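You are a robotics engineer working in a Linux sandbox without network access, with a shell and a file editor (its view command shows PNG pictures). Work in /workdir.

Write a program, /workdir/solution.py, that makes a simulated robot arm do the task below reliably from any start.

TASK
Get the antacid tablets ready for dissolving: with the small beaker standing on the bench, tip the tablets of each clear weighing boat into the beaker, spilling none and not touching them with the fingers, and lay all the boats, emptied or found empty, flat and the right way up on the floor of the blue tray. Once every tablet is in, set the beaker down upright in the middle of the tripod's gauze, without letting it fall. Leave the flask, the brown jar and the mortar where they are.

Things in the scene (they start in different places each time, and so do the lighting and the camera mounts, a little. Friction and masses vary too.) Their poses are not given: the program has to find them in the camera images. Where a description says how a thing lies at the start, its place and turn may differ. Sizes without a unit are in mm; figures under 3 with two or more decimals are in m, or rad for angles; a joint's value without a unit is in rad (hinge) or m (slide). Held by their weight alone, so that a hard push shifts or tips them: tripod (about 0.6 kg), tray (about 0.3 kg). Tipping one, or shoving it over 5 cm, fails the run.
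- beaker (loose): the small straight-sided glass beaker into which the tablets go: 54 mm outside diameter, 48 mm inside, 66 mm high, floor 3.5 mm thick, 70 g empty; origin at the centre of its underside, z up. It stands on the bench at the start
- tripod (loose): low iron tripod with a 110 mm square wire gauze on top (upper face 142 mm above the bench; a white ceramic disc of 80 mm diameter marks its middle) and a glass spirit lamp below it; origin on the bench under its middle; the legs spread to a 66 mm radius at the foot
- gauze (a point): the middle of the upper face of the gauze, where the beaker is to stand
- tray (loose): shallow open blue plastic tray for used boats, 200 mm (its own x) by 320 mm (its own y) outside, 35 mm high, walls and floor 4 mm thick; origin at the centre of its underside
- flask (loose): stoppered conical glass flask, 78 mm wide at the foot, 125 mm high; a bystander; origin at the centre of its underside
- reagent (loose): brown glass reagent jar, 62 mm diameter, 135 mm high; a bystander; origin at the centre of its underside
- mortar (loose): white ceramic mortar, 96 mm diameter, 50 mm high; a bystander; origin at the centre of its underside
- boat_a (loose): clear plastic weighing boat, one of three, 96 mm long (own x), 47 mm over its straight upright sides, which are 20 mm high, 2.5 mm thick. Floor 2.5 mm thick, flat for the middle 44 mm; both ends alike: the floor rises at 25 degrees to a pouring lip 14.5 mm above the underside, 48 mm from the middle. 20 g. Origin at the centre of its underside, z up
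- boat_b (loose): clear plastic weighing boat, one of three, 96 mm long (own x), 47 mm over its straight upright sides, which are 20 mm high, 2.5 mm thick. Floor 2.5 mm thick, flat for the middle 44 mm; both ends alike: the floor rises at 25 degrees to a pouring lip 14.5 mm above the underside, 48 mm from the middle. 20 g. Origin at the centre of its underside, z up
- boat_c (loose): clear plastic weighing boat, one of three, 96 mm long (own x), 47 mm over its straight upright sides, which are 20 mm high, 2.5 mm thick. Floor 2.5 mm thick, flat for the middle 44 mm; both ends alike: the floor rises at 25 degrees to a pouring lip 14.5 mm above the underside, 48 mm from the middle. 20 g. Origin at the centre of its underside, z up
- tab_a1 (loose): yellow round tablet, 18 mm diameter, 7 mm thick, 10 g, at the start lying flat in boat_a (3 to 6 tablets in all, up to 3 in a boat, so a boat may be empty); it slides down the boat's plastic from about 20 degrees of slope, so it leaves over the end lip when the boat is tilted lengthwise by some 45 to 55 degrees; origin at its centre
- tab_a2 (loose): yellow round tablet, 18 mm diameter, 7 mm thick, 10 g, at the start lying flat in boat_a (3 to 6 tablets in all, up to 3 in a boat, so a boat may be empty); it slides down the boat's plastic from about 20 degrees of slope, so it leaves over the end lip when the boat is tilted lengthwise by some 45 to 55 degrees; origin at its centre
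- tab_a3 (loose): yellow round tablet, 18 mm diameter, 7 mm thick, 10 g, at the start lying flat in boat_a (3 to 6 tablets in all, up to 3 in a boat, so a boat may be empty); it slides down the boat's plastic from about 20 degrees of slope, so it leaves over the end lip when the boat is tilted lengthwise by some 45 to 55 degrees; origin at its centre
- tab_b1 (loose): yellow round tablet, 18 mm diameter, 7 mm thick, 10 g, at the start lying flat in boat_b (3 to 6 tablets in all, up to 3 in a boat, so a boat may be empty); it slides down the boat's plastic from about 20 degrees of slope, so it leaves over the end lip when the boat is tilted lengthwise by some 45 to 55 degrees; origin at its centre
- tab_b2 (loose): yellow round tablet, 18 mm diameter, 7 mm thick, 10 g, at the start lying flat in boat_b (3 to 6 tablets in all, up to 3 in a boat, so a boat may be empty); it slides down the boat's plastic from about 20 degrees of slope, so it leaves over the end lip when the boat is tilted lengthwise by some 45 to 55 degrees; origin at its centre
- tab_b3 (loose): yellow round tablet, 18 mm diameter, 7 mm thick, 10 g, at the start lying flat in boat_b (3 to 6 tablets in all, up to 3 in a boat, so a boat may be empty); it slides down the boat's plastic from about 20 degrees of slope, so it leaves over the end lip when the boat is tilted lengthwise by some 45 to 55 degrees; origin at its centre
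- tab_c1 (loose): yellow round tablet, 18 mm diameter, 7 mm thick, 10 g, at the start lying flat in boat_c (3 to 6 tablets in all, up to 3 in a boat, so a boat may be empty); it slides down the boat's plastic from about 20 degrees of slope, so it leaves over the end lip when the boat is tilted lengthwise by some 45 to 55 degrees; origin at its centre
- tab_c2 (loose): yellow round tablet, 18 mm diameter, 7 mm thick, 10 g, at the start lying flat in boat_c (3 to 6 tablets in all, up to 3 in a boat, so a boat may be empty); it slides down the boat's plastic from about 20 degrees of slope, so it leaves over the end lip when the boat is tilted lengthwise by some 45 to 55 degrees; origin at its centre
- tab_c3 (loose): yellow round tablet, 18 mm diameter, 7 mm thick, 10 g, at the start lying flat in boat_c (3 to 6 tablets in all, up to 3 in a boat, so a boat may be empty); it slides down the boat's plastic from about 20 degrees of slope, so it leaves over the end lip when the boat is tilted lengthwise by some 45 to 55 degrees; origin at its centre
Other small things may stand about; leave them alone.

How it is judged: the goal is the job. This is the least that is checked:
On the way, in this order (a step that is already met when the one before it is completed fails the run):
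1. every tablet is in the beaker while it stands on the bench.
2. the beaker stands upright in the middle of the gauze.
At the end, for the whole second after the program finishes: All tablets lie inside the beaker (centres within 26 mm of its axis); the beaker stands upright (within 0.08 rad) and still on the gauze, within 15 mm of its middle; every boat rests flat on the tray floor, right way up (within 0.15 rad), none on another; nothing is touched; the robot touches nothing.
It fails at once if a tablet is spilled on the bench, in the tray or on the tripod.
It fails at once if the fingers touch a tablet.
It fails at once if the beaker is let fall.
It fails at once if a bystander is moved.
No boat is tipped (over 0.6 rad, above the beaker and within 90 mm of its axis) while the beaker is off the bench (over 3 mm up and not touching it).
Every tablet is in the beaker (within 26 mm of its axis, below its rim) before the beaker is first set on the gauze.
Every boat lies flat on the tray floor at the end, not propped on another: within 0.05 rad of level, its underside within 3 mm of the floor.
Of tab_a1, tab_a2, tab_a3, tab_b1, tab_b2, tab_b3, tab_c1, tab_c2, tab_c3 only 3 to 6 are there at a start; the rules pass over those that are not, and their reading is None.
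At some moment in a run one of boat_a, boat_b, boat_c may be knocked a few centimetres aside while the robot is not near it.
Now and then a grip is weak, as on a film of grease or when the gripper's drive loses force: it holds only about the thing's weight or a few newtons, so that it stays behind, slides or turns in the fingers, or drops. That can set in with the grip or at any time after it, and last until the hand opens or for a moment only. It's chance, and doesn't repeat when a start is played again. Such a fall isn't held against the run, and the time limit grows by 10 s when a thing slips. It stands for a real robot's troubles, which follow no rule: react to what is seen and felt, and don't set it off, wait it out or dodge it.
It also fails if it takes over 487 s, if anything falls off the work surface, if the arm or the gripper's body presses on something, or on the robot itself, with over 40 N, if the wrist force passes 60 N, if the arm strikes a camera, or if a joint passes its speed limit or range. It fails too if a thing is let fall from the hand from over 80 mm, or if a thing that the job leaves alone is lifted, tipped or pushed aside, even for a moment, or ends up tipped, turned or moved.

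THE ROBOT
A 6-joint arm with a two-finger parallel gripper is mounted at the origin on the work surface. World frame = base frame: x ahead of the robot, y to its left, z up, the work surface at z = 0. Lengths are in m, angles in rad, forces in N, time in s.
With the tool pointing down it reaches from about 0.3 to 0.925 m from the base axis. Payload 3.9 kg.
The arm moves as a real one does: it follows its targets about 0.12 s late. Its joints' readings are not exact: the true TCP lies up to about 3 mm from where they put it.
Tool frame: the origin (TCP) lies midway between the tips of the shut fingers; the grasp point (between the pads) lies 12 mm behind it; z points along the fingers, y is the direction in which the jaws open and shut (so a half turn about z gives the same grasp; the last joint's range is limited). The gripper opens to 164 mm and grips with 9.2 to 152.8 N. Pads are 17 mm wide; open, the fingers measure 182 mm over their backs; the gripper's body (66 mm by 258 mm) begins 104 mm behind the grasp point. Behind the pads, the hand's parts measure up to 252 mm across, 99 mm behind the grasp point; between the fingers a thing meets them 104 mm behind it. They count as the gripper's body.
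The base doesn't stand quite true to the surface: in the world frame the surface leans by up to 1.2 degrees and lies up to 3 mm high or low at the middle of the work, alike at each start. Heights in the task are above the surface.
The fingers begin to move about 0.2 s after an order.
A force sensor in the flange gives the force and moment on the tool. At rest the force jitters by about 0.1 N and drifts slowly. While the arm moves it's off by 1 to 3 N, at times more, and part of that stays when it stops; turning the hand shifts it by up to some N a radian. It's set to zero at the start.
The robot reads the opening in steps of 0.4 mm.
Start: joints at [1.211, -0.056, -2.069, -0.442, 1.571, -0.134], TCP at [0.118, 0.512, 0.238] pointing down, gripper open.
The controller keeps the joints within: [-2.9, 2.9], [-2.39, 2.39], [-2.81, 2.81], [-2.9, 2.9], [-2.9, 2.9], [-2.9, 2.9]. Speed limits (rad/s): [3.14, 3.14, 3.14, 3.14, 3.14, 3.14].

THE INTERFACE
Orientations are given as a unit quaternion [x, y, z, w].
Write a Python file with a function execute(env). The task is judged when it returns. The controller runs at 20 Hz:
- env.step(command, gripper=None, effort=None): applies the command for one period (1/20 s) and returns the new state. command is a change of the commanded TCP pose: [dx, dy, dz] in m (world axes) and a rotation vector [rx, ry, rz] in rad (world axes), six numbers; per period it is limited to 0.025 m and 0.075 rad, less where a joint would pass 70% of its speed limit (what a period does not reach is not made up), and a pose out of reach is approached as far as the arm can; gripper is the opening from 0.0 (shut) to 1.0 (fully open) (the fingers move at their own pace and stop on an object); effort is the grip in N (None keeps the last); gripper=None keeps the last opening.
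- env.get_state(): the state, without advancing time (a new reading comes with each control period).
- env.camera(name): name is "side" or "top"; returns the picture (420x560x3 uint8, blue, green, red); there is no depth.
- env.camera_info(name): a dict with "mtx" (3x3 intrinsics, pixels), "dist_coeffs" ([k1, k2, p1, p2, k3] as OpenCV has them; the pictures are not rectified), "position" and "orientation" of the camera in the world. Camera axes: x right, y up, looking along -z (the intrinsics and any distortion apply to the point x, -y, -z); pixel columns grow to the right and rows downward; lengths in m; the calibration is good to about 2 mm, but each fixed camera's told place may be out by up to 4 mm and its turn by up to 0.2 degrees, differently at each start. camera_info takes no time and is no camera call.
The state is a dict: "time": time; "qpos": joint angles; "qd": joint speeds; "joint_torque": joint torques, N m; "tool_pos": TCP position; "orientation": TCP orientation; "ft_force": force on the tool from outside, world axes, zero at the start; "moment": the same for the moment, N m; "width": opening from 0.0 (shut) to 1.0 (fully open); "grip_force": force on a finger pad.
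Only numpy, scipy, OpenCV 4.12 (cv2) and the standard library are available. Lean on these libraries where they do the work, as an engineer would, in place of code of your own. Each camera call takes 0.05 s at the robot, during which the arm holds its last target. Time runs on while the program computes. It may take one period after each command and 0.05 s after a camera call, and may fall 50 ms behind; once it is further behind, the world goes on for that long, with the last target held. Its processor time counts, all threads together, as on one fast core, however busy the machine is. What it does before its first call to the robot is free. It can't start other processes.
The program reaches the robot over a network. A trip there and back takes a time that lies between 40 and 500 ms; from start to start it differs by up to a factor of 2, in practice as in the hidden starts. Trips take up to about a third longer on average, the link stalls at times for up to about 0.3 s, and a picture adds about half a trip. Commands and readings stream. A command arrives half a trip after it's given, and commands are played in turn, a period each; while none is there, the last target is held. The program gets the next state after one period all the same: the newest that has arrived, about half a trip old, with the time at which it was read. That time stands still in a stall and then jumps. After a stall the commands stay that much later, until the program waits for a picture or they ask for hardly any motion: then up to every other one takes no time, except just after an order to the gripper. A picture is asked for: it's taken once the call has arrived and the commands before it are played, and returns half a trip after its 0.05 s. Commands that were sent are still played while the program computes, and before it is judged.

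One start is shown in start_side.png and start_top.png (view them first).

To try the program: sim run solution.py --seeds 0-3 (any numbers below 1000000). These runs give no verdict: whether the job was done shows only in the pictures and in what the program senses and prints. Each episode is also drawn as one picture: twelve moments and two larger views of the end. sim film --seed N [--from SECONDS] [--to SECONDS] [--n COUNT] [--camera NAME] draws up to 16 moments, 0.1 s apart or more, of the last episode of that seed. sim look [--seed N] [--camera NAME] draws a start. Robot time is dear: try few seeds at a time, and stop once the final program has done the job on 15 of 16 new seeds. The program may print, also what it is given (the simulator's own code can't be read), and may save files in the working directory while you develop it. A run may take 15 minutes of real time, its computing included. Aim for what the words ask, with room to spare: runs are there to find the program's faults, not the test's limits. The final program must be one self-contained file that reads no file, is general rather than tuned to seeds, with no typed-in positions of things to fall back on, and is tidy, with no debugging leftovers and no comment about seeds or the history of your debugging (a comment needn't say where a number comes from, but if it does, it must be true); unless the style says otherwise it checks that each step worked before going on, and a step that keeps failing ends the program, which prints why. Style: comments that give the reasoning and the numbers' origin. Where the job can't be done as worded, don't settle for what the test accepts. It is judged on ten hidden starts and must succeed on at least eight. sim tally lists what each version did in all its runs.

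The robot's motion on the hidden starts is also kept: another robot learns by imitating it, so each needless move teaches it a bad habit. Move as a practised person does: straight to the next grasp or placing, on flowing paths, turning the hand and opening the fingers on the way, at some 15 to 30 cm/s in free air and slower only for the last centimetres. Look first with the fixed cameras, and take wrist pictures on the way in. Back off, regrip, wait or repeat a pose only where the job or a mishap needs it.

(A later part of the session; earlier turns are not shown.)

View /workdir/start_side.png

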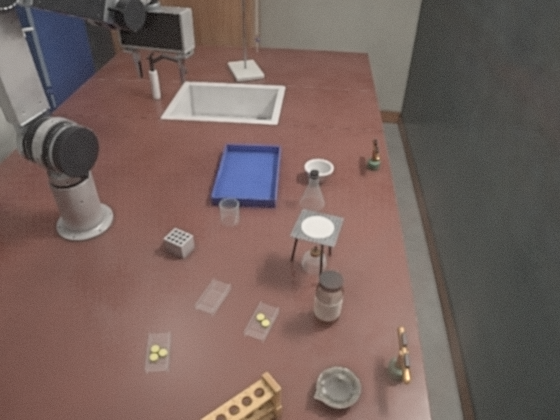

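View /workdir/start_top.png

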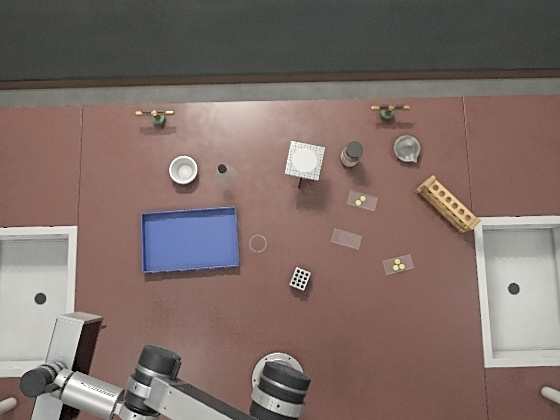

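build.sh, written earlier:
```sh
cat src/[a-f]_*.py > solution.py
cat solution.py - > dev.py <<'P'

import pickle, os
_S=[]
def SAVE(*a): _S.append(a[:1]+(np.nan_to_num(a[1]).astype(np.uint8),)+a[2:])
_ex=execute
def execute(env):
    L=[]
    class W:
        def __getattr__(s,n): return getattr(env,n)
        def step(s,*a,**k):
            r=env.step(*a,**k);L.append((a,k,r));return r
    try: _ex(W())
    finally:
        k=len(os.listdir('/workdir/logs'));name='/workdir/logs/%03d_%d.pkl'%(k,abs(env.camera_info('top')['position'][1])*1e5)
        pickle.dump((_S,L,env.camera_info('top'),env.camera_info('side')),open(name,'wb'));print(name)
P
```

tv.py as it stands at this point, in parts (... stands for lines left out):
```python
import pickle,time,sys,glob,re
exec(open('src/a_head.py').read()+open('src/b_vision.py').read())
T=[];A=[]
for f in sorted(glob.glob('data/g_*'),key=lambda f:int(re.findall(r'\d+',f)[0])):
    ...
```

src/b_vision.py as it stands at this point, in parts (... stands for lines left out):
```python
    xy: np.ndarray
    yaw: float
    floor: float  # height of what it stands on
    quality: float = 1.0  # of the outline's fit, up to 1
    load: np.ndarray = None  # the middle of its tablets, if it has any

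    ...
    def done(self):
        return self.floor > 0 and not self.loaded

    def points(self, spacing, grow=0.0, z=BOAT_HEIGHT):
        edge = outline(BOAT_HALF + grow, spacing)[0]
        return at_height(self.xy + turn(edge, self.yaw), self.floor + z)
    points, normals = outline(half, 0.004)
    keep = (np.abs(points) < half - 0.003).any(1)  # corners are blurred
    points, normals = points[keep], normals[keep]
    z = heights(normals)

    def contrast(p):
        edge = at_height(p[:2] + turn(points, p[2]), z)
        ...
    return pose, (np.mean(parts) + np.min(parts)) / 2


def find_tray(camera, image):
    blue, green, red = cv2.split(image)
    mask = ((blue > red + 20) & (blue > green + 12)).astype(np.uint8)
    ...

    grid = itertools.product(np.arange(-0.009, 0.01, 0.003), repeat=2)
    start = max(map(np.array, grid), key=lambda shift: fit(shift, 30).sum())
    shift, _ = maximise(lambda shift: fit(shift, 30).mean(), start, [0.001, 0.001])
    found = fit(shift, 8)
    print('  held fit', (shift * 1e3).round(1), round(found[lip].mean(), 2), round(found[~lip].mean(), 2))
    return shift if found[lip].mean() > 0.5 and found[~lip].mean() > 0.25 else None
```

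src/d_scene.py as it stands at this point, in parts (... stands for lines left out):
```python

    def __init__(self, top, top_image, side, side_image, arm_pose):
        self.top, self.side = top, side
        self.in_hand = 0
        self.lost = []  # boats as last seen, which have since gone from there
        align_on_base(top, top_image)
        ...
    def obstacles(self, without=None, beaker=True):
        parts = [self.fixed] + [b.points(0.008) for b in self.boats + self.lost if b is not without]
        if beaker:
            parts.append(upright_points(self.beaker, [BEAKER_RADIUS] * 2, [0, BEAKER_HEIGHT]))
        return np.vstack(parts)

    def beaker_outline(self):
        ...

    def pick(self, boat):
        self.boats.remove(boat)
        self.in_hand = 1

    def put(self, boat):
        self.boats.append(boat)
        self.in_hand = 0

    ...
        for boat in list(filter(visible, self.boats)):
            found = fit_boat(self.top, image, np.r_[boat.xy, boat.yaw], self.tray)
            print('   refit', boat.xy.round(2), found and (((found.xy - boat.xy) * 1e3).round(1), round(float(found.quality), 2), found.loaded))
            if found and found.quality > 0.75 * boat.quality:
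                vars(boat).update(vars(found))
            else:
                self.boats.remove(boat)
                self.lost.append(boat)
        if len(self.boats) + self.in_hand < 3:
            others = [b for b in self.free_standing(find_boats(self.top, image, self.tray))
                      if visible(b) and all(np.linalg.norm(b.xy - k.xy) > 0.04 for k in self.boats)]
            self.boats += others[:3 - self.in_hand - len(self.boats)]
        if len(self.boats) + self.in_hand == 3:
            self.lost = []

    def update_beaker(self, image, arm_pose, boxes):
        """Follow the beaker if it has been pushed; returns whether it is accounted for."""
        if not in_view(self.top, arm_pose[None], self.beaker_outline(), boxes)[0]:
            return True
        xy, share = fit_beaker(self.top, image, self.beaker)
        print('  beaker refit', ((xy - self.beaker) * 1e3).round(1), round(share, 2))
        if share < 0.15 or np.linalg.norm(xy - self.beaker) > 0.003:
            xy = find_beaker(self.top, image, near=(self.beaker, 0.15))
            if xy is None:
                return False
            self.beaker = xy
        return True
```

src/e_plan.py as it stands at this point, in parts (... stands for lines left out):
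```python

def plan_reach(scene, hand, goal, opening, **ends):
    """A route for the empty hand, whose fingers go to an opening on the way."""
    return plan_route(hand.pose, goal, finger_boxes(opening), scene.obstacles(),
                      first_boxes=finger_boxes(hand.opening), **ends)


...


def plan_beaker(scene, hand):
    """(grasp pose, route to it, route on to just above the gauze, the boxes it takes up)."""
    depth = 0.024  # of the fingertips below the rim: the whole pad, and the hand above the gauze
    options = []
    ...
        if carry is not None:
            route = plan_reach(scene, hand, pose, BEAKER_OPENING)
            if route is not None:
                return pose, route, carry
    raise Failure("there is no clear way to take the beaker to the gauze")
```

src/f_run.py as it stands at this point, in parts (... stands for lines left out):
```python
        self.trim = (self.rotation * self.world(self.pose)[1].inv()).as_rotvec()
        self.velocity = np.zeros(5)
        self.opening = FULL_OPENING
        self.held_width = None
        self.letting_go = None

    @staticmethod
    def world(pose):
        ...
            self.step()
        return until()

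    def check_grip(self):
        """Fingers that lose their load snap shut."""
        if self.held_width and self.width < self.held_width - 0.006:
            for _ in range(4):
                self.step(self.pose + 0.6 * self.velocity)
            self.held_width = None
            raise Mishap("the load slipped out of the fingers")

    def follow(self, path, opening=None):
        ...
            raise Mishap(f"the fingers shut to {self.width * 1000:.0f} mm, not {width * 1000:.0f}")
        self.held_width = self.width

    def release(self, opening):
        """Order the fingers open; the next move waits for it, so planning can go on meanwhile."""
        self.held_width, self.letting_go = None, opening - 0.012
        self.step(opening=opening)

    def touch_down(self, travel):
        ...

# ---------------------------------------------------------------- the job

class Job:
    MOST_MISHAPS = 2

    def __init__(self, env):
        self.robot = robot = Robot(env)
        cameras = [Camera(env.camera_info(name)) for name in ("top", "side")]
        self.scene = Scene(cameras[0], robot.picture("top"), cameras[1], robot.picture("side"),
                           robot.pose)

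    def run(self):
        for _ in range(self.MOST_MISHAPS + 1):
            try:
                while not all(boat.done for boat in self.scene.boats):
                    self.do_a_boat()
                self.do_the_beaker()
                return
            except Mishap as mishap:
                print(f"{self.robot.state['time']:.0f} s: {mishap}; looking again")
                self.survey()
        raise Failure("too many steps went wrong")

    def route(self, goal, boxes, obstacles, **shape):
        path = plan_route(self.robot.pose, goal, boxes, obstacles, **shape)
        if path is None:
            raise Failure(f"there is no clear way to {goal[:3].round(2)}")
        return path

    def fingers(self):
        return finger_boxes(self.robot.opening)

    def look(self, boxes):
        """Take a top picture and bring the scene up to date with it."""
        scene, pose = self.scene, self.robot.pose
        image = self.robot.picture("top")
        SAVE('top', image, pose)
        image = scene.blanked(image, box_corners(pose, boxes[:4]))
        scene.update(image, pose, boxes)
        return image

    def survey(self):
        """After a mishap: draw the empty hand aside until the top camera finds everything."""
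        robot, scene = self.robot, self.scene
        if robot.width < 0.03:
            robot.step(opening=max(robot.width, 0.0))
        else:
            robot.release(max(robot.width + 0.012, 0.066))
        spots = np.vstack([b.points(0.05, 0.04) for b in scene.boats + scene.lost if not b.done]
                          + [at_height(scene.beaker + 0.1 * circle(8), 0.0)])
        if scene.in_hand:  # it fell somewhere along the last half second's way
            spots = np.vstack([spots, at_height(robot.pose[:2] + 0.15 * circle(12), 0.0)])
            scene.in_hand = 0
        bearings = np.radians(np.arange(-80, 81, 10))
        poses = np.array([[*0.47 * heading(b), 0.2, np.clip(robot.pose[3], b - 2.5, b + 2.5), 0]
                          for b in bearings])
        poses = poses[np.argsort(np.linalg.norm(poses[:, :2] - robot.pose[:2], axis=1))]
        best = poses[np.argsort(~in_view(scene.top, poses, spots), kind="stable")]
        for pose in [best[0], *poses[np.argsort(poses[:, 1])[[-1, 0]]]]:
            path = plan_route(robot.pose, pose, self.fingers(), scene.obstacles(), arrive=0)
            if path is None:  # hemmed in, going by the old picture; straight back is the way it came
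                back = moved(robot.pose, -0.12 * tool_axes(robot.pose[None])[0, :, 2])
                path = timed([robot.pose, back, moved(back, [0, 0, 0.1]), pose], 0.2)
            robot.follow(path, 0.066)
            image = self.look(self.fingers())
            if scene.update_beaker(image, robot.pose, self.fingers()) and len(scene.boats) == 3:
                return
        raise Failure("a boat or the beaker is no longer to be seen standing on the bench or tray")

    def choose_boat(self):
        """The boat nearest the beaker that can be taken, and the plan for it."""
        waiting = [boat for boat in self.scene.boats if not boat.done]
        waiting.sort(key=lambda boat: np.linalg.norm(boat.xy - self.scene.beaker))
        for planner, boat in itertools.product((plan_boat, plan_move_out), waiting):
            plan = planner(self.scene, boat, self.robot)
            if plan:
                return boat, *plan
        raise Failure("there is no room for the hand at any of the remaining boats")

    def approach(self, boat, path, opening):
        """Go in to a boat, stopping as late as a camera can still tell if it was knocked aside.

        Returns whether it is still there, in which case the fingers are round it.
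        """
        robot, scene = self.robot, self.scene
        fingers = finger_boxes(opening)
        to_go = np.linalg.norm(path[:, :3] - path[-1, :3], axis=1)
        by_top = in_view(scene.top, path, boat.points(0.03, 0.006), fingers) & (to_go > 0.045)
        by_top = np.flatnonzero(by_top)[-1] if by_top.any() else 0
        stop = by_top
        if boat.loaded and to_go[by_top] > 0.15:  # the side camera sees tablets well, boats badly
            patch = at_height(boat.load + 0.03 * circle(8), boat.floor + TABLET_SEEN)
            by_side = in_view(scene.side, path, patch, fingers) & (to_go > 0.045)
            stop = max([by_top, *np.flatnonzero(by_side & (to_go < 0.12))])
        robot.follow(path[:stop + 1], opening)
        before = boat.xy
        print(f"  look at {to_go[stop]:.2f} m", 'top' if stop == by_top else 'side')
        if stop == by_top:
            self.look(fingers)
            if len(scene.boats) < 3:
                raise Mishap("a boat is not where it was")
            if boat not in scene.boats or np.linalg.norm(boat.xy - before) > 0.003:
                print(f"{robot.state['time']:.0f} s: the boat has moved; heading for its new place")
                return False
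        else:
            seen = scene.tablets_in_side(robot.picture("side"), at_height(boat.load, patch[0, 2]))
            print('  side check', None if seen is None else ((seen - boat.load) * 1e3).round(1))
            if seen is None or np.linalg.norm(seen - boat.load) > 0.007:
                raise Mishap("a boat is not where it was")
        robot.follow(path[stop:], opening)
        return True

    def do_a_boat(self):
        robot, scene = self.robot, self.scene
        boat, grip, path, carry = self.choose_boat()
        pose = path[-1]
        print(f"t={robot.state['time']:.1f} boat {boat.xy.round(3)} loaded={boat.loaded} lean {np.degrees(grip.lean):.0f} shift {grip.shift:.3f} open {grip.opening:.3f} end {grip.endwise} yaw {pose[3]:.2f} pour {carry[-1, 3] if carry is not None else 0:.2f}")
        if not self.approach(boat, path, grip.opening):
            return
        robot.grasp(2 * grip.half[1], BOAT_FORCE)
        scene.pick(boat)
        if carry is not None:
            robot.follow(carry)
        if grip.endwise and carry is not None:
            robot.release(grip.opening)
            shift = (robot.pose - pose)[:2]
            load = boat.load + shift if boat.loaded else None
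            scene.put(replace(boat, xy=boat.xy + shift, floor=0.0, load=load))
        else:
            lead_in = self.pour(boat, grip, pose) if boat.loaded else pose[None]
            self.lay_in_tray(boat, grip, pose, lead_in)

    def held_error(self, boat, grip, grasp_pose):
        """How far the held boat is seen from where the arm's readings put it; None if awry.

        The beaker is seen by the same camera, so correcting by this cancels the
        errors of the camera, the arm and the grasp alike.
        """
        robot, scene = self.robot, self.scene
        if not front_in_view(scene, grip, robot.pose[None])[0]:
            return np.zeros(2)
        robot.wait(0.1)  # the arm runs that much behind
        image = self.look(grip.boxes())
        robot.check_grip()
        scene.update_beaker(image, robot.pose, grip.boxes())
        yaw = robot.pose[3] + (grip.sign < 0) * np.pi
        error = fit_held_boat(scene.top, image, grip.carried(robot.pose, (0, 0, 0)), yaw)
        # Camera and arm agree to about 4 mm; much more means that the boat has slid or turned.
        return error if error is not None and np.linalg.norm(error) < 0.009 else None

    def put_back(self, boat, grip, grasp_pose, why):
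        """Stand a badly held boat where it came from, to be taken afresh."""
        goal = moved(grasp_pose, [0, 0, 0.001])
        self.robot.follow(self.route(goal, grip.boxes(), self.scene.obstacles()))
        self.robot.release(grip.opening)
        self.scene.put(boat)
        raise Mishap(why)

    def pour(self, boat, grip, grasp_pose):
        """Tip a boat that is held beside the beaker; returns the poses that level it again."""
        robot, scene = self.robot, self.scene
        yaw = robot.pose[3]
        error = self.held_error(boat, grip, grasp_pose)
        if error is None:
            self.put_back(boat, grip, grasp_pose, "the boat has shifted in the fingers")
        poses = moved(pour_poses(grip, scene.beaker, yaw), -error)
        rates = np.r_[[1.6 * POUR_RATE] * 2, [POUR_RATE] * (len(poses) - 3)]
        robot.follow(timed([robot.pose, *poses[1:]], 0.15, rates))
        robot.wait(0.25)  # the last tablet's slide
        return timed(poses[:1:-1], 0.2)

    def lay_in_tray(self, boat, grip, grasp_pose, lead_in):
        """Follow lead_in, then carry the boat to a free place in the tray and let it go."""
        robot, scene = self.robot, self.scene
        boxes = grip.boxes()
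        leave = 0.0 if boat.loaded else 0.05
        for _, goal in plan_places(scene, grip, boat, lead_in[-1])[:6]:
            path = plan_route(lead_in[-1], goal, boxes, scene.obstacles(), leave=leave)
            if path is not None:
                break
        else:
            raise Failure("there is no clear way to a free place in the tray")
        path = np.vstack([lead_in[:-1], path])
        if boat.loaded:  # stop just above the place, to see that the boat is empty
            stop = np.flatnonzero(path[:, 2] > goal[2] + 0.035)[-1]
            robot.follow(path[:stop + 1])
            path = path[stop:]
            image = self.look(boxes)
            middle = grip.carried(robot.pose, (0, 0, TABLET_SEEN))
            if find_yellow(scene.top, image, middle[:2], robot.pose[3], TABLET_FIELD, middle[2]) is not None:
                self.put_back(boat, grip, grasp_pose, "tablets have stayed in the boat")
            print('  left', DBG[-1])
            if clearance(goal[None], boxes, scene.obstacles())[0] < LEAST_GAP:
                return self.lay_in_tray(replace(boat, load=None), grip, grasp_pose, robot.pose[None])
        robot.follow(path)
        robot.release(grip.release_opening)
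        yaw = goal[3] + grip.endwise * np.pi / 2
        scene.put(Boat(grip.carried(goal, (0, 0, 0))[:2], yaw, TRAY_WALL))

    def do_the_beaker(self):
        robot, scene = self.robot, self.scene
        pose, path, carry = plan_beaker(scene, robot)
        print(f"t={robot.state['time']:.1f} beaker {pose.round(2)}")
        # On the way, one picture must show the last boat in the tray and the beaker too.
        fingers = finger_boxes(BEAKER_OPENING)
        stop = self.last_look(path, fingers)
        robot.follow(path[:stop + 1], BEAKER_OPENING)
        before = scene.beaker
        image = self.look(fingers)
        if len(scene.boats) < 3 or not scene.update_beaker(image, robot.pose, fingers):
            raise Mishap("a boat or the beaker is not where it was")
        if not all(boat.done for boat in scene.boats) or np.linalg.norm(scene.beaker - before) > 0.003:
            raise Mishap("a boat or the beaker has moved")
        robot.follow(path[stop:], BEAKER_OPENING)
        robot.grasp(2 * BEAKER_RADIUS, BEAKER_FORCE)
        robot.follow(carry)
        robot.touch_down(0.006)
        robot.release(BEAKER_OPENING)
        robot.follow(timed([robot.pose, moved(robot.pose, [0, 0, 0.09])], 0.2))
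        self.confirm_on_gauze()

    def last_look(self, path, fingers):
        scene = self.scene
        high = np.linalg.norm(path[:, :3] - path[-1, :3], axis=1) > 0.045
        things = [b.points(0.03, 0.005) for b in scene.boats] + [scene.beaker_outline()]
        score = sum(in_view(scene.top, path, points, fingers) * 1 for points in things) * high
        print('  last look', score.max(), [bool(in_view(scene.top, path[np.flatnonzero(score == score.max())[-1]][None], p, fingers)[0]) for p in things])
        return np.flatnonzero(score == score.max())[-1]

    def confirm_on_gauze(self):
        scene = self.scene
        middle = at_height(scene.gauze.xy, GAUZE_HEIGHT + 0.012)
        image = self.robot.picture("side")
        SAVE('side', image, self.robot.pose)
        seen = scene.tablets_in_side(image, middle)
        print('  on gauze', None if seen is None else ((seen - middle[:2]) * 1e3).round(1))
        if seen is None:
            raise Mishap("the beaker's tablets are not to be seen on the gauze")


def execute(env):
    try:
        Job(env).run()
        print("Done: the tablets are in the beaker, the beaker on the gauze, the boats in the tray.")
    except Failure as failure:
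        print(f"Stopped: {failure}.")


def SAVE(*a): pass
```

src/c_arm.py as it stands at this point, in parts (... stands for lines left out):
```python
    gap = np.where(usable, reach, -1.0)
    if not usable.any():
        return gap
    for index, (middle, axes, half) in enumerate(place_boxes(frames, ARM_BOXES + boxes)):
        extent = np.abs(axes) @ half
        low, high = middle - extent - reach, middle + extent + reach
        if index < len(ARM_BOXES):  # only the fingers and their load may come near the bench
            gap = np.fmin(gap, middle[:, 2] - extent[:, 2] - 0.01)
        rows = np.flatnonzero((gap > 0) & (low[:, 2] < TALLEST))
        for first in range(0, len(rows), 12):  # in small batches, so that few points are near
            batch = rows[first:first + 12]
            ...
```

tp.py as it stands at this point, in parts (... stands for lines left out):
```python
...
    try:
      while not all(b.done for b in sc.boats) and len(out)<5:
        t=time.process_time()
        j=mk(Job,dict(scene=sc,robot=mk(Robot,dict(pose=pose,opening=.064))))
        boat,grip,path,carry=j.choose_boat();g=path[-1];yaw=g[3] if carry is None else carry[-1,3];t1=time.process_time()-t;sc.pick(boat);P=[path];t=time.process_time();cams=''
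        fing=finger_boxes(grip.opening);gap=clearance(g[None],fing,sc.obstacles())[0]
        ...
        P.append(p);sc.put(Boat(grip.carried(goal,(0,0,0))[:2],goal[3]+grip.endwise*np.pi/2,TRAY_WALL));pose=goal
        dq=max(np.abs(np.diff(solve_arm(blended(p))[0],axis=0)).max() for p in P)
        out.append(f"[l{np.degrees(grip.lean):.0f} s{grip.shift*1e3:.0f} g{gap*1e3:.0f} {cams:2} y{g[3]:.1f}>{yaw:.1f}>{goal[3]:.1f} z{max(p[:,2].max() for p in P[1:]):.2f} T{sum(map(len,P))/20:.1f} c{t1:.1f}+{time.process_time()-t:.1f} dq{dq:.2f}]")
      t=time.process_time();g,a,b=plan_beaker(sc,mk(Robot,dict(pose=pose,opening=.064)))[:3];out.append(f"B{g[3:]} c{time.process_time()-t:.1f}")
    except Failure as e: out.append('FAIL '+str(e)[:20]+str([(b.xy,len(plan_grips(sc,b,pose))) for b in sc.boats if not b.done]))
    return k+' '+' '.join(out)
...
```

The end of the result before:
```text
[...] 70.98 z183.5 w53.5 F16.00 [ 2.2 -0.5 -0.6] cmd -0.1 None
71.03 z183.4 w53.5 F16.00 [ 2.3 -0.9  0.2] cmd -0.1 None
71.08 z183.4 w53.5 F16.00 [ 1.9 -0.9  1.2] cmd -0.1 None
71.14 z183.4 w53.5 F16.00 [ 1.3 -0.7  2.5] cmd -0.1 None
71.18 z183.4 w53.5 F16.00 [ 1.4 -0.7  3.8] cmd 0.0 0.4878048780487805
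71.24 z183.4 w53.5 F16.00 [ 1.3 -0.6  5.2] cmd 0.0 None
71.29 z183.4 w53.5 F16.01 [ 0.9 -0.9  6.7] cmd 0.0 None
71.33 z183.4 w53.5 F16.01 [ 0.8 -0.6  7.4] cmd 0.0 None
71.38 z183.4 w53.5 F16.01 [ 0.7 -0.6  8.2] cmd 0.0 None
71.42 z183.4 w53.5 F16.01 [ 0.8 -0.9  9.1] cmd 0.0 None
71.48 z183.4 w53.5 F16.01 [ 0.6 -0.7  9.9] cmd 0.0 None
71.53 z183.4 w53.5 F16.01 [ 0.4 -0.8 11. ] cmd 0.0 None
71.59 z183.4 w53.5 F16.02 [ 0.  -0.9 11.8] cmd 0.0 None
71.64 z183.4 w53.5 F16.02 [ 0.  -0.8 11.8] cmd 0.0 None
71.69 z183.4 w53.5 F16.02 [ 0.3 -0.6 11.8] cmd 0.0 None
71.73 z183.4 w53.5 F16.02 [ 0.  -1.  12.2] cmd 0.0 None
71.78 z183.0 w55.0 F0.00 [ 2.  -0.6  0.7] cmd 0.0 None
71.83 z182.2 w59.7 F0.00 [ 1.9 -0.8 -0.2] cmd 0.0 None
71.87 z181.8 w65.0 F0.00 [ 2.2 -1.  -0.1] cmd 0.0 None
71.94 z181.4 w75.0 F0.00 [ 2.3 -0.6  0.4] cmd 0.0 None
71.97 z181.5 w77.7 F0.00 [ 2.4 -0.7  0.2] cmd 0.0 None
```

```bash
cd /workdir; python3 - <<'E'
s=open('src/b_vision.py').read()
a=s.index("    z = heights(normals)\n");b=s.index("def find_tray")
s=s[:a]+'''    z = np.broadcast_to(heights(normals), len(points))

    def contrast(p):
        edge = at_height(p[:2] + turn(points, p[2]), z)
        return edge_contrast(camera, pale, edge, turn(normals, p[2]))

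    # Points at or near hidden parts are left out, or the fit would shy away from those.
    shifts = at_height(0.003 * circle(4), 0.0)
    keep = ~np.isnan(sum(contrast(pose + shift) for shift in shifts))
    if keep.mean() < 0.55:
        return pose, 0.0
    points, normals, z = points[keep], normals[keep], z[keep]
    pose, _ = maximise(lambda p: np.nan_to_num(np.tanh(contrast(p) / scale)).mean(),
                       pose, [0.002, 0.002, 0.05])
    found = np.nan_to_num(np.tanh(contrast(pose) / (scale / 4)), nan=0.7)
    parts = [part.mean() for part in np.array_split(found, 10)]
    return pose, (np.mean(parts) + np.min(parts)) / 2


'''+s[b:]
s=s.replace('''    shift, _ = maximise(lambda shift: fit(shift, 30).mean(), start, [0.001, 0.001])
''','''    clear = np.prod([fit(start + step, 30) for step in 0.003 * circle(4)], 0) != 0  # not hidden
    shift, _ = maximise(lambda shift: fit(shift, 30)[clear].sum() / 20, start, [0.001, 0.001])
''')
open('src/b_vision.py','w').write(s)

s=open('src/d_scene.py').read()
s=s.replace('''            if found and found.quality > 0.75 * boat.quality:
                vars(boat).update(vars(found))
            else:
                self.boats.remove(boat)
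                self.lost.append(boat)
''','''            if found is None:
                self.boats.remove(boat)
                self.lost.append(boat)
            elif not boat.quality or boat.gap_to(found) > 0.003:  # else the earlier fit stands
                vars(boat).update(vars(found))
''')
a=s.index("    def update_beaker")
s=s[:a]+'''    def update_beaker(self, image, arm_pose, boxes):
        """Follow the beaker if it has been pushed; returns whether it is accounted for."""
        if not in_view(self.top, arm_pose[None], self.beaker_outline(), boxes)[0]:
            return True
        xy, share = fit_beaker(self.top, image, self.beaker)
        print('  beaker refit', ((xy - self.beaker) * 1e3).round(1), round(share, 2))
        # Tablets inside spoil the fit by up to 3 mm, so the first fit stands unless it is clearly out.
        if share < 0.15 or np.linalg.norm(xy - self.beaker) > 0.0045:
            xy = find_beaker(self.top, image, near=(self.beaker, 0.3))
            if xy is None:
                return False
            self.beaker = xy
        return True
'''
open('src/d_scene.py','w').write(s)
s=open('src/b_vision.py').read()
s=s.replace("    quality: float = 1.0  # of the outline's fit, up to 1","    quality: float = 0.0  # of the outline's fit, up to 1; 0 if put there and not yet seen")
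s=s.replace('''    def points(self, spacing''','''    def gap_to(self, other):
        """How far the ends lie from those of another sighting."""
        return np.linalg.norm(self.xy - other.xy) + BOAT_HALF[0] * abs(wrap(self.yaw - other.yaw, np.pi))

    def points(self, spacing''')
open('src/b_vision.py','w').write(s)

s=open('src/e_plan.py').read()
s=s.replace('''    return plan_route(hand.pose, goal, finger_boxes(opening), scene.obstacles(),
''','''    leave = 0.05 if hand.pose[2] < 0.04 or hand.letting_go else 0  # no need to rise in free air
    return plan_route(hand.pose, goal, finger_boxes(opening), scene.obstacles(), leave,
''')
open('src/e_plan.py','w').write(s)

s=open('src/f_run.py').read()
a=s.index("    def check_grip");b=s.index("    def release")
s=s[:a]+'''    def brake(self):
        for _ in range(4):
            self.step(self.pose + 0.6 * self.velocity)

    @property
    def grip_is_weak(self):
        return self.state["grip_force"] < 0.25 * self.force

    def check_grip(self):
        """Fingers that lose their load close further."""
        if self.held_width and self.width < self.held_width - 0.004:
            self.brake()
            self.held_width = None
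            raise Mishap("the load slipped out of the fingers")

    def follow(self, path, opening=None, halt=lambda: False):
        """Move along timed poses, setting the opening once clear of where the hand was.

        Returns None, or the poses passed so far if halt() came true on the way.
        """
        if self.letting_go and not self.wait(2.0, lambda: self.width > self.letting_go):
            raise Failure("the fingers do not open")
        self.letting_go = None
        path = blended(path)
        for index, pose in enumerate(path):
            clear = np.linalg.norm(pose[:3] - path[0, :3]) > OPEN_AFTER or index >= len(path) // 2
            self.step(pose, opening if clear and opening != self.opening else None)
            self.check_grip()
            if halt():
                self.brake()
                return path[:index + 1]
        return None

    def grasp(self, width, force):
        """Close the fingers on a thing of a known width."""
        # Ordered only a little narrower, they can't snap onto the tablets if the load gets away.
        self.force, self.letting_go = force, None
        self.step(opening=width - 0.008, force=force)
        readings = {}

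        def stopped():
            readings[self.state["time"]] = self.width
            recent = list(readings.values())[-3:]
            return len(recent) == 3 and np.ptp(recent) < 0.0005 and self.width < width + 0.005

        self.wait(2.5, stopped)
        print(f"  grasp t={self.state['time']:.1f} w={self.width*1e3:.1f} F={self.state['grip_force']:.1f}")
        if abs(self.width - width) > 0.005:
            raise Mishap(f"the fingers closed to {self.width * 1000:.0f} mm, not {width * 1000:.0f}")
        self.held_width = self.width

    def pick_up(self, width, force, carry):
        """Grasp a thing and carry it along a path; if the grip fades early, set it down and regrip."""
        opening, start = self.opening, self.pose

        def fading():
            return self.grip_is_weak and np.linalg.norm(self.pose[:2] - start[:2]) < 0.04

        for _ in range(3):
            self.grasp(width, force)
            passed = self.follow(carry, halt=fading)
            if passed is None:
                return
            print(f"{self.state['time']:.0f} s: the grip is weak; taking hold again")
            if self.pose[2] - start[2] > 0.008:  # it may be gone, with the news still on its way
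                self.wait(0.7)
                self.check_grip()
            self.follow(timed([self.pose, *passed[::-3], start], 0.1))
            self.release(opening)
            self.wait(2.0, lambda: self.width > self.letting_go)
        raise Failure("the grip stays weak")

'''+s[b:]
s=s.replace("        self.held_width = None\n        self.letting_go = None\n","        self.force = 0.0\n        self.held_width = None  # while it holds something\n        self.letting_go = None  # the width to wait for after an order to open\n")
s=s.replace("opening - 0.012\n","opening - 0.01\n")
a=s.index("class Job:")
s=s[:a]+'''class Job:
    MOST_MISHAPS = 4

    def __init__(self, env):
        self.robot = robot = Robot(env)
        top, side = (Camera(env.camera_info(name)) for name in ("top", "side"))
        self.scene = Scene(top, robot.picture("top"), side, robot.picture("side"), robot.pose)
        self.looked_from = None  # where the hand stands, if it has not moved since a picture

    def run(self):
        scene, mishaps = self.scene, 0
        for _ in range(20):
            try:
                if not all(boat.done for boat in scene.boats):
                    self.do_a_boat()
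                elif not scene.beaker_on_gauze:
                    self.do_the_beaker()
                else:
                    return
            except Mishap as mishap:
                mishaps += 1
                if mishaps > self.MOST_MISHAPS:
                    raise Failure(f"steps keep going wrong; last of all, {mishap}") from None
                print(f"{self.robot.state['time']:.0f} s: {mishap}; looking again")
                self.survey()
        raise Failure("the job is not getting on")

    def look(self, boxes):
        """Take a top picture and bring the boats up to date; returns it with the arm blanked."""
        scene, pose = self.scene, self.robot.pose
        image = self.robot.picture("top")
        SAVE('top', image, pose)
        self.last_picture = image
        image = scene.blanked(image, box_corners(pose, boxes[:4]))
        scene.update(image, pose, boxes)
        self.looked_from = pose
        return image

    def stand_aside(self, spots):
        """Draw the empty hand to the nearest place from which it hides the fewest of some spots."""
        robot, scene = self.robot, self.scene
        poses = np.array([[*reach * heading(bearing), z, np.clip(robot.pose[3], bearing - 2.5, bearing + 2.5), 0]
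                          for bearing in np.radians(np.arange(-80, 81, 5))
                          for reach in (0.44, 0.52, 0.6) for z in (0.13, 0.27) if z > robot.pose[2] - 0.03 or z > 0.2])
        hidden = sum(~in_view(scene.top, poses, spot, finger_boxes(0.066)) for spot in spots)
        cost = np.linalg.norm(poses[:, :3] - robot.pose[:3], axis=1) + hidden
        opening = max(robot.opening, 0.064)
        cost += tightness(clearance(poses, finger_boxes(opening), scene.obstacles()))
        for pose in poses[np.argsort(cost)[:3]]:
            path = plan_reach(scene, robot, pose, opening, arrive=0)
            if path is not None:
                break
        else:  # hemmed in, by the old picture at least; back along the fingers is the way it came
            back = moved(robot.pose, -0.1 * tool_axes(robot.pose[None])[0, :, 2])
            path = timed([robot.pose, back, moved(back, [0, 0, 0.1]), pose], 0.2)
        robot.follow(path, opening)

    def survey(self):
        """After a mishap: let go, and stand aside until the top camera has found everything."""
        robot, scene = self.robot, self.scene
        if robot.state["grip_force"] > 0.2 or robot.width > robot.opening + 0.002:
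            robot.release(robot.width + 0.015)
        spots = [b.points(0.05, 0.035) for b in scene.boats + scene.lost if not b.done]
        spots.append(scene.beaker_outline())
        if scene.in_hand:  # it fell somewhere along the last half second's way
            spots += [at_height(robot.pose[:2] + r * circle(12), 0.0) for r in (0.06, 0.15)]
        scene.in_hand = None
        # Failing that, the right half of the bench and then the left are uncovered.
        halves = [[at_height(0.55 * heading(side * b) + 0.15 * circle(8), 0.0)
                   for b in (0, 0.3, 0.6, 0.9)] for side in (-1, 1)]
        for wanted in (spots, *halves):
            self.stand_aside(wanted)
            fingers = finger_boxes(robot.opening)
            image = self.look(fingers)
            if not scene.beaker_on_gauze and not scene.update_beaker(image, robot.pose, fingers):
                if not self.sees_beaker_on_gauze():
                    continue
                scene.beaker_on_gauze = True
            if len(scene.boats) == 3:
                return
        raise Failure("a boat or the beaker is no longer to be seen standing on the bench or tray")

    def choose_boat(self):
        """The boat nearest the beaker that can be taken, and the plan for it."""
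        waiting = [boat for boat in self.scene.boats if not boat.done]
        waiting.sort(key=lambda boat: np.linalg.norm(boat.xy - self.scene.beaker))
        for planner, boat in itertools.product((plan_boat, plan_move_out), waiting):
            plan = planner(self.scene, boat, self.robot)
            if plan:
                return boat, *plan
        raise Failure("there is no room for the hand at any of the remaining boats")

    def just_looked_near(self, pose):
        return self.looked_from is self.robot.pose and np.linalg.norm((pose - self.robot.pose)[:3]) < 0.12

    def approach(self, boat, path, opening):
        """Go in to a boat, stopping as late as a camera can still tell if it was knocked aside.

        Returns whether it is still there, in which case the fingers are round it.
        """
        robot, scene = self.robot, self.scene
        fingers = finger_boxes(opening)
        to_go = np.linalg.norm(path[:, :3] - path[-1, :3], axis=1)
        by_top = in_view(scene.top, path, boat.points(0.03, 0.006), fingers) & (to_go > 0.045)
        stop = by_top = np.flatnonzero(by_top).max(initial=0)
        if boat.loaded and not boat.floor and to_go[by_top] > 0.15:
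            # The side camera sees tablets well enough for this, but not a bare boat.
            patch = at_height(boat.load + 0.03 * circle(8), TABLET_SEEN)
            by_side = in_view(scene.side, path, patch, fingers) & (to_go > 0.045) & (to_go < 0.12)
            stop = np.flatnonzero(by_side).max(initial=by_top)
        if self.just_looked_near(path[stop]):
            robot.follow(path, opening)
            return True
        robot.follow(path[:stop + 1], opening)
        before = replace(boat)
        print(f"  look at {to_go[stop]:.2f} m", 'top' if stop == by_top else 'side')
        if stop == by_top:
            self.look(fingers)
            if len(scene.boats) < 3:
                raise Mishap("a boat is not where it was")
            if boat not in scene.boats or boat.gap_to(before) > 0.004:
                print(f"{robot.state['time']:.0f} s: the boat has moved; heading for its new place")
                return False
        else:
            seen = scene.tablets_in_side(robot.picture("side"), at_height(boat.load, TABLET_SEEN))
            print('  side check', None if seen is None else ((seen - boat.load) * 1e3).round(1))
            if seen is None or np.linalg.norm(seen - boat.load) > 0.007:
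                raise Mishap("a boat is not where it was")
        if clearance(path[stop:], fingers, scene.obstacles(without=boat)).min() < 0.002:
            print(f"{robot.state['time']:.0f} s: another boat has moved into the way")
            return False
        robot.follow(path[stop:], opening)
        return True

    def do_a_boat(self):
        robot, scene = self.robot, self.scene
        boat, grip, path, carry = self.choose_boat()
        pose = path[-1]
        print(f"t={robot.state['time']:.1f} boat {boat.xy.round(3)} loaded={boat.loaded} lean {np.degrees(grip.lean):.0f} shift {grip.shift:.3f} open {grip.opening:.3f} end {grip.endwise} yaw {pose[3]:.2f} pour {carry[-1, 3] if carry is not None else 0:.2f}")
        if boat.loaded and scene.beaker_on_gauze:
            raise Failure("a boat still holds tablets, and the beaker is already on the gauze")
        straight_to_tray = carry is None
        if straight_to_tray:
            carry = self.route_to_tray(boat, grip, pose, leave=0.05)
        if not self.approach(boat, path, grip.opening):
            return
        scene.pick(boat)
        robot.pick_up(2 * grip.half[1], BOAT_FORCE, carry)
        if straight_to_tray:
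            self.let_go(grip, TRAY_WALL)
        elif grip.endwise:
            self.let_go(grip, 0.0)
            raise Mishap("the boat had to be moved into the open first")
        else:
            self.lay_in_tray(boat, grip, pose, self.pour(boat, grip, pose))

    def let_go(self, grip, floor):
        """Open the fingers round a boat that has been set down, and note where it stands."""
        pose = self.robot.pose
        self.robot.release(grip.release_opening)
        self.scene.put(Boat(grip.carried(pose, (0, 0, 0))[:2], pose[3] + grip.endwise * np.pi / 2, floor))

    def put_back(self, grip, grasp_pose, why):
        """Stand a badly held boat where it came from, to be taken afresh."""
        goal = moved(grasp_pose, [0, 0, SET_DOWN_GAP])
        path = plan_route(self.robot.pose, goal, grip.boxes(), self.scene.obstacles(), leave=0)
        if path is None:
            raise Failure(f"{why}, and there is no clear way to put it back")
        self.robot.follow(path)
        self.let_go(grip, 0.0)
        raise Mishap(why)

    def held_error(self, grip):
        """How far the held boat is seen from where the arm's readings put it; None if awry.

        The beaker is seen by the same camera, so correcting by this cancels the
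        errors of the camera, the arm and the grasp alike.
        """
        robot, scene = self.robot, self.scene
        if not front_in_view(scene, grip, robot.pose[None])[0]:
            return np.zeros(2)
        robot.wait(0.1)  # the arm runs that much behind
        image = self.look(grip.boxes())
        robot.check_grip()
        scene.update_beaker(image, robot.pose, grip.boxes())
        yaw = robot.pose[3] + (grip.sign < 0) * np.pi
        error = fit_held_boat(scene.top, image, grip.carried(robot.pose, (0, 0, 0)), yaw)
        # Camera and arm agree to about 4 mm; much more means that the boat has slid or turned.
        return error if error is not None and np.linalg.norm(error) < 0.009 else None

    def pour(self, boat, grip, grasp_pose):
        """Tip a boat that is held beside the beaker; returns the poses that level it again."""
        robot = self.robot
        error = self.held_error(grip)
        if error is None or robot.grip_is_weak:
            self.put_back(grip, grasp_pose, "the boat is not held well enough to pour")
        poses = moved(pour_poses(grip, self.scene.beaker, robot.pose[3]), -error)
        rates = np.r_[[1.6 * POUR_RATE] * 2, [POUR_RATE] * (len(poses) - 3)]  # at first nothing slides
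        robot.follow(timed([robot.pose, *poses[1:]], 0.15, rates))
        robot.wait(0.25)  # the last tablet's slide
        return timed(poses[:1:-1], 0.2)

    def route_to_tray(self, boat, grip, start, leave):
        obstacles = self.scene.obstacles(without=boat)
        for _, goal in plan_places(self.scene, grip, boat, start)[:6]:
            path = plan_route(start, goal, grip.boxes(), obstacles, leave)
            if path is not None:
                return path
        raise Failure("there is no clear way to a free place in the tray")

    def lay_in_tray(self, boat, grip, grasp_pose, levelling):
        """Level the boat and carry it on, stopping just above its place to see that it is empty."""
        robot, scene = self.robot, self.scene
        path = np.vstack([levelling[:-1], self.route_to_tray(boat, grip, levelling[-1], leave=0)])
        stop = np.flatnonzero(path[:, 2] > path[-1, 2] + 0.035)[-1]
        robot.follow(path[:stop + 1])
        image = self.look(grip.boxes())
        robot.check_grip()
        middle = grip.carried(robot.pose, (0, 0, TABLET_SEEN))
        if find_yellow(scene.top, image, middle[:2], robot.pose[3], TABLET_FIELD, middle[2]) is not None:
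            self.put_back(grip, grasp_pose, "tablets have stayed in the boat")
        print('  left', DBG[-1])
        path = path[stop:]
        if clearance(path[-1:], grip.boxes(), scene.obstacles())[0] < LEAST_GAP:  # a boat has moved
            path = self.route_to_tray(boat, grip, robot.pose, leave=0)
        robot.follow(path)
        self.let_go(grip, TRAY_WALL)

    def do_the_beaker(self):
        robot, scene = self.robot, self.scene
        path, carry = plan_beaker(scene, robot)
        print(f"t={robot.state['time']:.1f} beaker {path[-1].round(2)}")
        # On the way in, one picture should show the beaker, and the last boat in the tray too.
        fingers = finger_boxes(BEAKER_OPENING)
        shown = 2 * in_view(scene.top, path, scene.beaker_outline(), fingers)
        shown += sum(in_view(scene.top, path, b.points(0.03, 0.005), fingers) * (not b.quality)
                     for b in scene.boats)
        shown *= np.linalg.norm(path[:, :3] - path[-1, :3], axis=1) > 0.045
        stop = np.flatnonzero(shown == shown.max())[-1]
        print('  last look', shown.max())
        if shown.max() and not self.just_looked_near(path[stop]):
            robot.follow(path[:stop + 1], BEAKER_OPENING)
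            path, before = path[stop:], scene.beaker
            image = self.look(fingers)
            if len(scene.boats) < 3 or not scene.update_beaker(image, robot.pose, fingers):
                raise Mishap("a boat or the beaker is not where it was")
            if scene.beaker is not before or not all(boat.done for boat in scene.boats):
                return  # to be planned afresh
        robot.follow(path, BEAKER_OPENING)
        scene.in_hand = "beaker"
        robot.pick_up(2 * BEAKER_RADIUS, BEAKER_FORCE, carry)
        robot.touch_down(0.006)
        robot.release(BEAKER_OPENING)
        scene.in_hand, scene.beaker_on_gauze = None, True
        self.stand_aside([at_height(scene.gauze.xy + 0.04 * circle(8), GAUZE_HEIGHT)]
                         + [b.points(0.03, 0.005) for b in scene.boats if not b.quality])
        self.look(finger_boxes(robot.opening))
        if not self.sees_beaker_on_gauze():
            raise Failure("the beaker is not to be seen in the middle of the gauze")
        if len(scene.boats) < 3:
            raise Mishap("a boat is not where it was laid")

    def sees_beaker_on_gauze(self):
        """The glass hardly shows on the white disc, but its tablets do, within 15 mm of its axis."""
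        xy = self.scene.gauze.xy
        seen = find_yellow(self.scene.top, self.last_picture, xy, 0.0, (0.04, 0.04), GAUZE_HEIGHT + 0.012)
        print('  on gauze', None if seen is None else ((seen - xy) * 1e3).round(1), DBG[-1])
        return seen is not None and np.linalg.norm(seen - xy) < 0.02


def execute(env):
    try:
        Job(env).run()
        print("Done: the tablets are in the beaker, the beaker on the gauze, the boats in the tray.")
    except Failure as failure:
        print(f"Stopped: {failure}.")


def SAVE(*a): pass
'''
open('src/f_run.py','w').write(s)
s=open('src/e_plan.py').read()
s=s.replace("                return pose, route, carry","                return route, carry").replace('"""(grasp pose, route to it, route on to just above the gauze, the boxes it takes up)."""','"""(route to the beaker, route on with it to just above the gauze)."""')
open('src/e_plan.py','w').write(s)
s=open('src/d_scene.py').read()
s=s.replace("        self.in_hand = 0\n        self.lost","        self.in_hand = None  # or \"boat\" or \"beaker\"\n        self.beaker_on_gauze = False\n        self.lost").replace("self.in_hand = 1",'self.in_hand = "boat"').replace("self.in_hand = 0","self.in_hand = None")
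s=s.replace("        if len(self.boats) + self.in_hand < 3:","        missing = 3 - len(self.boats) - (self.in_hand == \"boat\")\n        if missing:").replace("others[:3 - self.in_hand - len(self.boats)]\n        if len(self.boats) + self.in_hand == 3:","others[:missing]\n            missing -= len(others[:missing])\n        if not missing:")
s=s.replace('''            parts.append(upright_points(self.beaker, [BEAKER_RADIUS] * 2, [0, BEAKER_HEIGHT]))
        return''','''            xy, z = (self.gauze.xy, GAUZE_HEIGHT) if self.beaker_on_gauze else (self.beaker, 0.0)
            parts.append(upright_points(xy, [BEAKER_RADIUS] * 2, [z, z + BEAKER_HEIGHT]))
        return''')
open('src/d_scene.py','w').write(s)
s=open('src/c_arm.py').read()
s=s.replace("(low[:, 2] < TALLEST))","(low[:, 2] < ceiling))").replace("    for index, (middle, axes, half) in enumerate","    ceiling = obstacles[:, 2].max()\n    for index, (middle, axes, half) in enumerate")
open('src/c_arm.py','w').write(s)
s=open('tp.py').read().replace("opening=.064","opening=.064,letting_go=None").replace("g,a,b=plan_beaker(","g=plan_beaker(").replace(")))[:3];",")))[0][-1];")
open('tp.py','w').write(s)
E
python3 ts.py | awk '{print $1,$4,$5,$6}' | grep -v "1.0, 1.0, 1.0"; OMP_NUM_THREADS=1 OPENBLAS_NUM_THREADS=1 timeout 600 python3 -u tp.py > tp.out; grep -E "FAIL|END|BLIND" tp.out; sh build.sh;  sim run dev.py --seeds 1-4 | grep -v "refit \[ *[0-9.]* *-\?[0-9. ]*\] (array(\[ *-\?0\.[0-9 ]*, *-\?0\."
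```

```text
15 [1.0, 1.0, 0.94]
102 [1.0, 1.0, 0.97]
104 [1.0, 1.0, 0.99]
110 [1.0, 0.98, 0.95]
124 [1.0, 0.99, 0.94]
seed 1: ran (54.57 s, 1.46 s of it while the program computed)
  peaks (forces smoothed over 0.04 s; joint_speed as a share of its limit): {'wrist_N': 2.76, 'joint_speed': 0.47}
  printed:
    t=1.4 boat [ 0.445 -0.09 ] loaded=True lean 12 shift -0.004 open 0.072 end False yaw -0.86 pour -0.52
      look at 0.05 m side
      side check [-0.2  0.2]
      grasp t=8.5 w=47.0 F=14.0
      held fit [10.1 -5.9] 1.0 0.8
    12 s: the boat is not held well enough to pour; looking again
       refit [ 0.45 -0.09] (array([1.3, 1.5]), 1.0, True)
      beaker refit [-0.8 -0.4] 0.38
    t=15.2 boat [ 0.446 -0.088] loaded=True lean 12 shift -0.004 open 0.072 end False yaw -0.85 pour -0.52
      grasp t=18.0 w=47.0 F=14.0
      held fit [10.4 -5.6] 1.0 0.85
    21 s: the boat is not held well enough to pour; looking again
       refit [ 0.45 -0.09] (array([1.3, 1.4]), 1.0, True)
      beaker refit [-1.2 -0.2] 0.37
    t=24.6 boat [ 0.448 -0.087] loaded=True lean 12 shift -0.004 open 0.072 end False yaw -0.86 pour -0.52
      grasp t=27.5 w=47.0 F=14.0
      held fit [10.4 -5.4] 1.0 0.85
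    31 s: the boat is not held well enough to pour; looking again
       refit [ 0.45 -0.09] (array([1.3, 1.3]), 1.0, True)
      beaker refit [ 0.9 -1.2] 0.4
    t=34.2 boat [ 0.449 -0.086] loaded=True lean 12 shift -0.004 open 0.072 end False yaw -0.85 pour -0.52
      look at 0.05 m side
      side check [-0.2  0. ]
      grasp t=38.4 w=47.0 F=14.0
       refit [ 0.35 -0.33] (array([-3.4,  5.1]), 1.0, True)
      held fit [10.4 -5.6] 1.0 0.85
    42 s: the boat is not held well enough to pour; looking again
       refit [ 0.45 -0.09] (array([1.2, 1.4]), 1.0, True)
      beaker refit [-1.3 -0.2] 0.36
    t=45.0 boat [ 0.45  -0.084] loaded=True lean 12 shift -0.005 open 0.072 end False yaw -0.85 pour -0.52
      look at 0.05 m side
      side check [-0.1  0.1]
      grasp t=49.2 w=47.0 F=14.0
      held fit [10.3 -5.4] 1.0 0.85
    Stopped: steps keep going wrong; last of all, the boat is not held well enough to pour.
    /workdir/logs/002_1129.pkl
seed 2: ran (73.05 s, 1.08 s of it while the program computed)
  peaks (forces smoothed over 0.04 s; joint_speed as a share of its limit): {'wrist_N': 11.96, 'joint_speed': 0.53}
  printed:
    t=1.0 boat [ 0.545 -0.192] loaded=True lean 43 shift 0.005 open 0.072 end False yaw -0.70 pour -1.31
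      look at 0.05 m top
      grasp t=8.5 w=47.0 F=14.0
      beaker refit [-0.4  0.5] 0.43
      held fit [0.9 1. ] 1.0 0.7
      left ('yel', -45, -33)
    t=18.9 boat [ 0.481 -0.344] loaded=True lean 35 shift 0.004 open 0.072 end False yaw 0.09 pour 0.79
      look at 0.08 m side
      side check [-0.3 -0.4]
      grasp t=25.6 w=47.0 F=14.0
       refit [0.53 0.28] (array([4.7, 2.1]), 1.0, False)
      beaker refit [-2.6  2.4] 0.31
      held fit [ 1.3 -3.7] 1.0 0.6
      left ('yel', -47, -37)
    t=36.1 boat [ 0.297 -0.351] loaded=True lean 35 shift -0.004 open 0.072 end False yaw 1.33 pour 1.31
      look at 0.11 m top
       refit [0.55 0.09] (array([ 2.7, -1.4]), 1.0, False)
      grasp t=42.7 w=47.0 F=14.0
    43 s: the grip is weak; taking hold again
      grasp t=45.4 w=47.0 F=14.0
    46 s: the grip is weak; taking hold again
      grasp t=47.9 w=47.0 F=14.0
      beaker refit [-1.7  1.6] 0.36
      held fit [ 2.6 -0.8] 1.0 0.9
      left ('yel', -21, -18)
    t=58.8 beaker [ 0.46 -0.12  0.04  0.52  0.  ]
      last look 3
       refit [0.54 0.28] None
       refit [0.61 0.27] (array([4.2, 1.9]), 1.0, False)
      beaker refit [-1.7  3.8] 0.33
      grasp t=64.7 w=53.5 F=16.0
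      touch 35 [-1.1 -0.7 -0.1  0.6  2.   3.1]
      on gauze [ 8.7 -2.8] ('yel', 3, 47)
    Done: the tablets are in the beaker, the beaker on the gauze, the boats in the tray.
    /workdir/logs/004_614.pkl
seed 3: ran (63.7 s, 1.06 s of it while the program computed)
  peaks (forces smoothed over 0.04 s; joint_speed as a share of its limit): {'wrist_N': 10.09, 'joint_speed': 0.41}
  printed:
    t=0.9 boat [ 0.451 -0.138] loaded=True lean 35 shift -0.000 open 0.072 end False yaw 1.80 pour 1.83
      look at 0.05 m side
      side check [ 0.3 -1.4]
      grasp t=7.5 w=47.0 F=14.0
      beaker refit [-0.4  0.2] 0.35
      held fit [0.8 1.6] 1.0 0.9
      left ('yel', -42, -35)
    t=16.8 boat [ 0.564 -0.281] loaded=True lean 35 shift -0.005 open 0.072 end False yaw 1.01 pour 1.05
      look at 0.08 m side
      side check [-0.8 -0. ]
      grasp t=22.6 w=47.0 F=14.0
       refit [0.53 0.16] (array([3.2, 2.9]), 1.0, False)
      beaker refit [0.7 2.8] 0.26
      held fit [ 3.  -0.3] 1.0 1.0
      left ('yel', -42, -36)
    t=32.9 boat [ 0.315 -0.33 ] loaded=True lean 35 shift -0.003 open 0.072 end False yaw 0.24 pour 1.05
      look at 0.08 m side
      side check [0.1 0.7]
      grasp t=39.5 w=47.0 F=14.0
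       refit [0.53 0.34] (array([-10.2,  10.6]), 1.0, False)
      beaker refit [1.3 1.9] 0.22
      held fit [ 2.  -0.7] 1.0 0.85
      left ('yel', -40, -33)
    t=50.0 beaker [0.48 0.01 0.04 1.57 0.  ]
      last look 3
       refit [0.61 0.34] (array([-3.2, -0.2]), 0.95, False)
      beaker refit [-4.9  4. ] 0.36
    t=52.7 beaker [0.48 0.01 0.04 1.57 0.  ]
      last look 2
      grasp t=55.4 w=53.9 F=16.0
      touch 33 [-1.1 -1.3 -1.2 -0.1  0.8  1.9]
      on gauze [5.  0.4] ('yel', 4, 45)
    Done: the tablets are in the beaker, the beaker on the gauze, the boats in the tray.
    /workdir/logs/005_997.pkl
seed 4: ran (70.44 s, 0.72 s of it while the program computed)
  peaks (forces smoothed over 0.04 s; joint_speed as a share of its limit): {'wrist_N': 12.94, 'joint_speed': 0.52}
  printed:
    t=1.4 boat [ 0.532 -0.152] loaded=True lean 35 shift 0.005 open 0.072 end False yaw 0.17 pour 1.05
      look at 0.08 m side
      side check [-0.6  0.9]
      grasp t=8.7 w=47.0 F=14.0
      beaker refit [-0.5 -0.6] 0.25
      held fit [ 1.3 -0.3] 1.0 0.6
      left ('yel', -34, -17)
    t=19.4 boat [ 0.53 -0.38] loaded=True lean 24 shift 0.002 open 0.072 end False yaw 2.04 pour 2.09
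      look at 0.12 m top
       refit [0.46 0.24] (array([2.2, 0.1]), 1.0, False)
      grasp t=26.3 w=47.0 F=14.0
      beaker refit [-0.6 -0.6] 0.34
      held fit [ 2.1 -1.7] 1.0 0.8
      left ('yel', -32, -19)
    t=37.2 boat [ 0.379 -0.418] loaded=True lean 35 shift -0.004 open 0.072 end False yaw 1.07 pour 1.05
      look at 0.09 m side
      side check [-0.1  0. ]
      grasp t=44.4 w=47.0 F=14.0
       refit [0.38 0.25] (array([ 2. , -0.1]), 1.0, False)
      beaker refit [2.  0.4] 0.22
      held fit [ 2.4 -1.3] 1.0 0.9
      left ('yel', -39, -20)
    t=55.8 beaker [0.5  0.02 0.04 2.09 0.  ]
      last look 3
       refit [0.48 0.42] (array([2.3, 0.1]), 1.0, False)
      beaker refit [ 0.7 -0.4] 0.53
      grasp t=61.7 w=54.3 F=16.0
      touch 37 [-1.  -1.2 -0.9  0.8  1.4  2.1]
      on gauze [5.9 0.8] ('yel', 2, 44)
    Done: the tablets are in the beaker, the beaker on the gauze, the boats in the tray.
    /workdir/logs/003_2332.pkl
seed 1 drawn, picture: /workdir/pics/film_26_1.png
seed 2 drawn, picture: /workdir/pics/film_26_2.png
seed 3 drawn, picture: /workdir/pics/film_26_3.png
seed 4 drawn, picture: /workdir/pics/film_26_4.png
4 run
```

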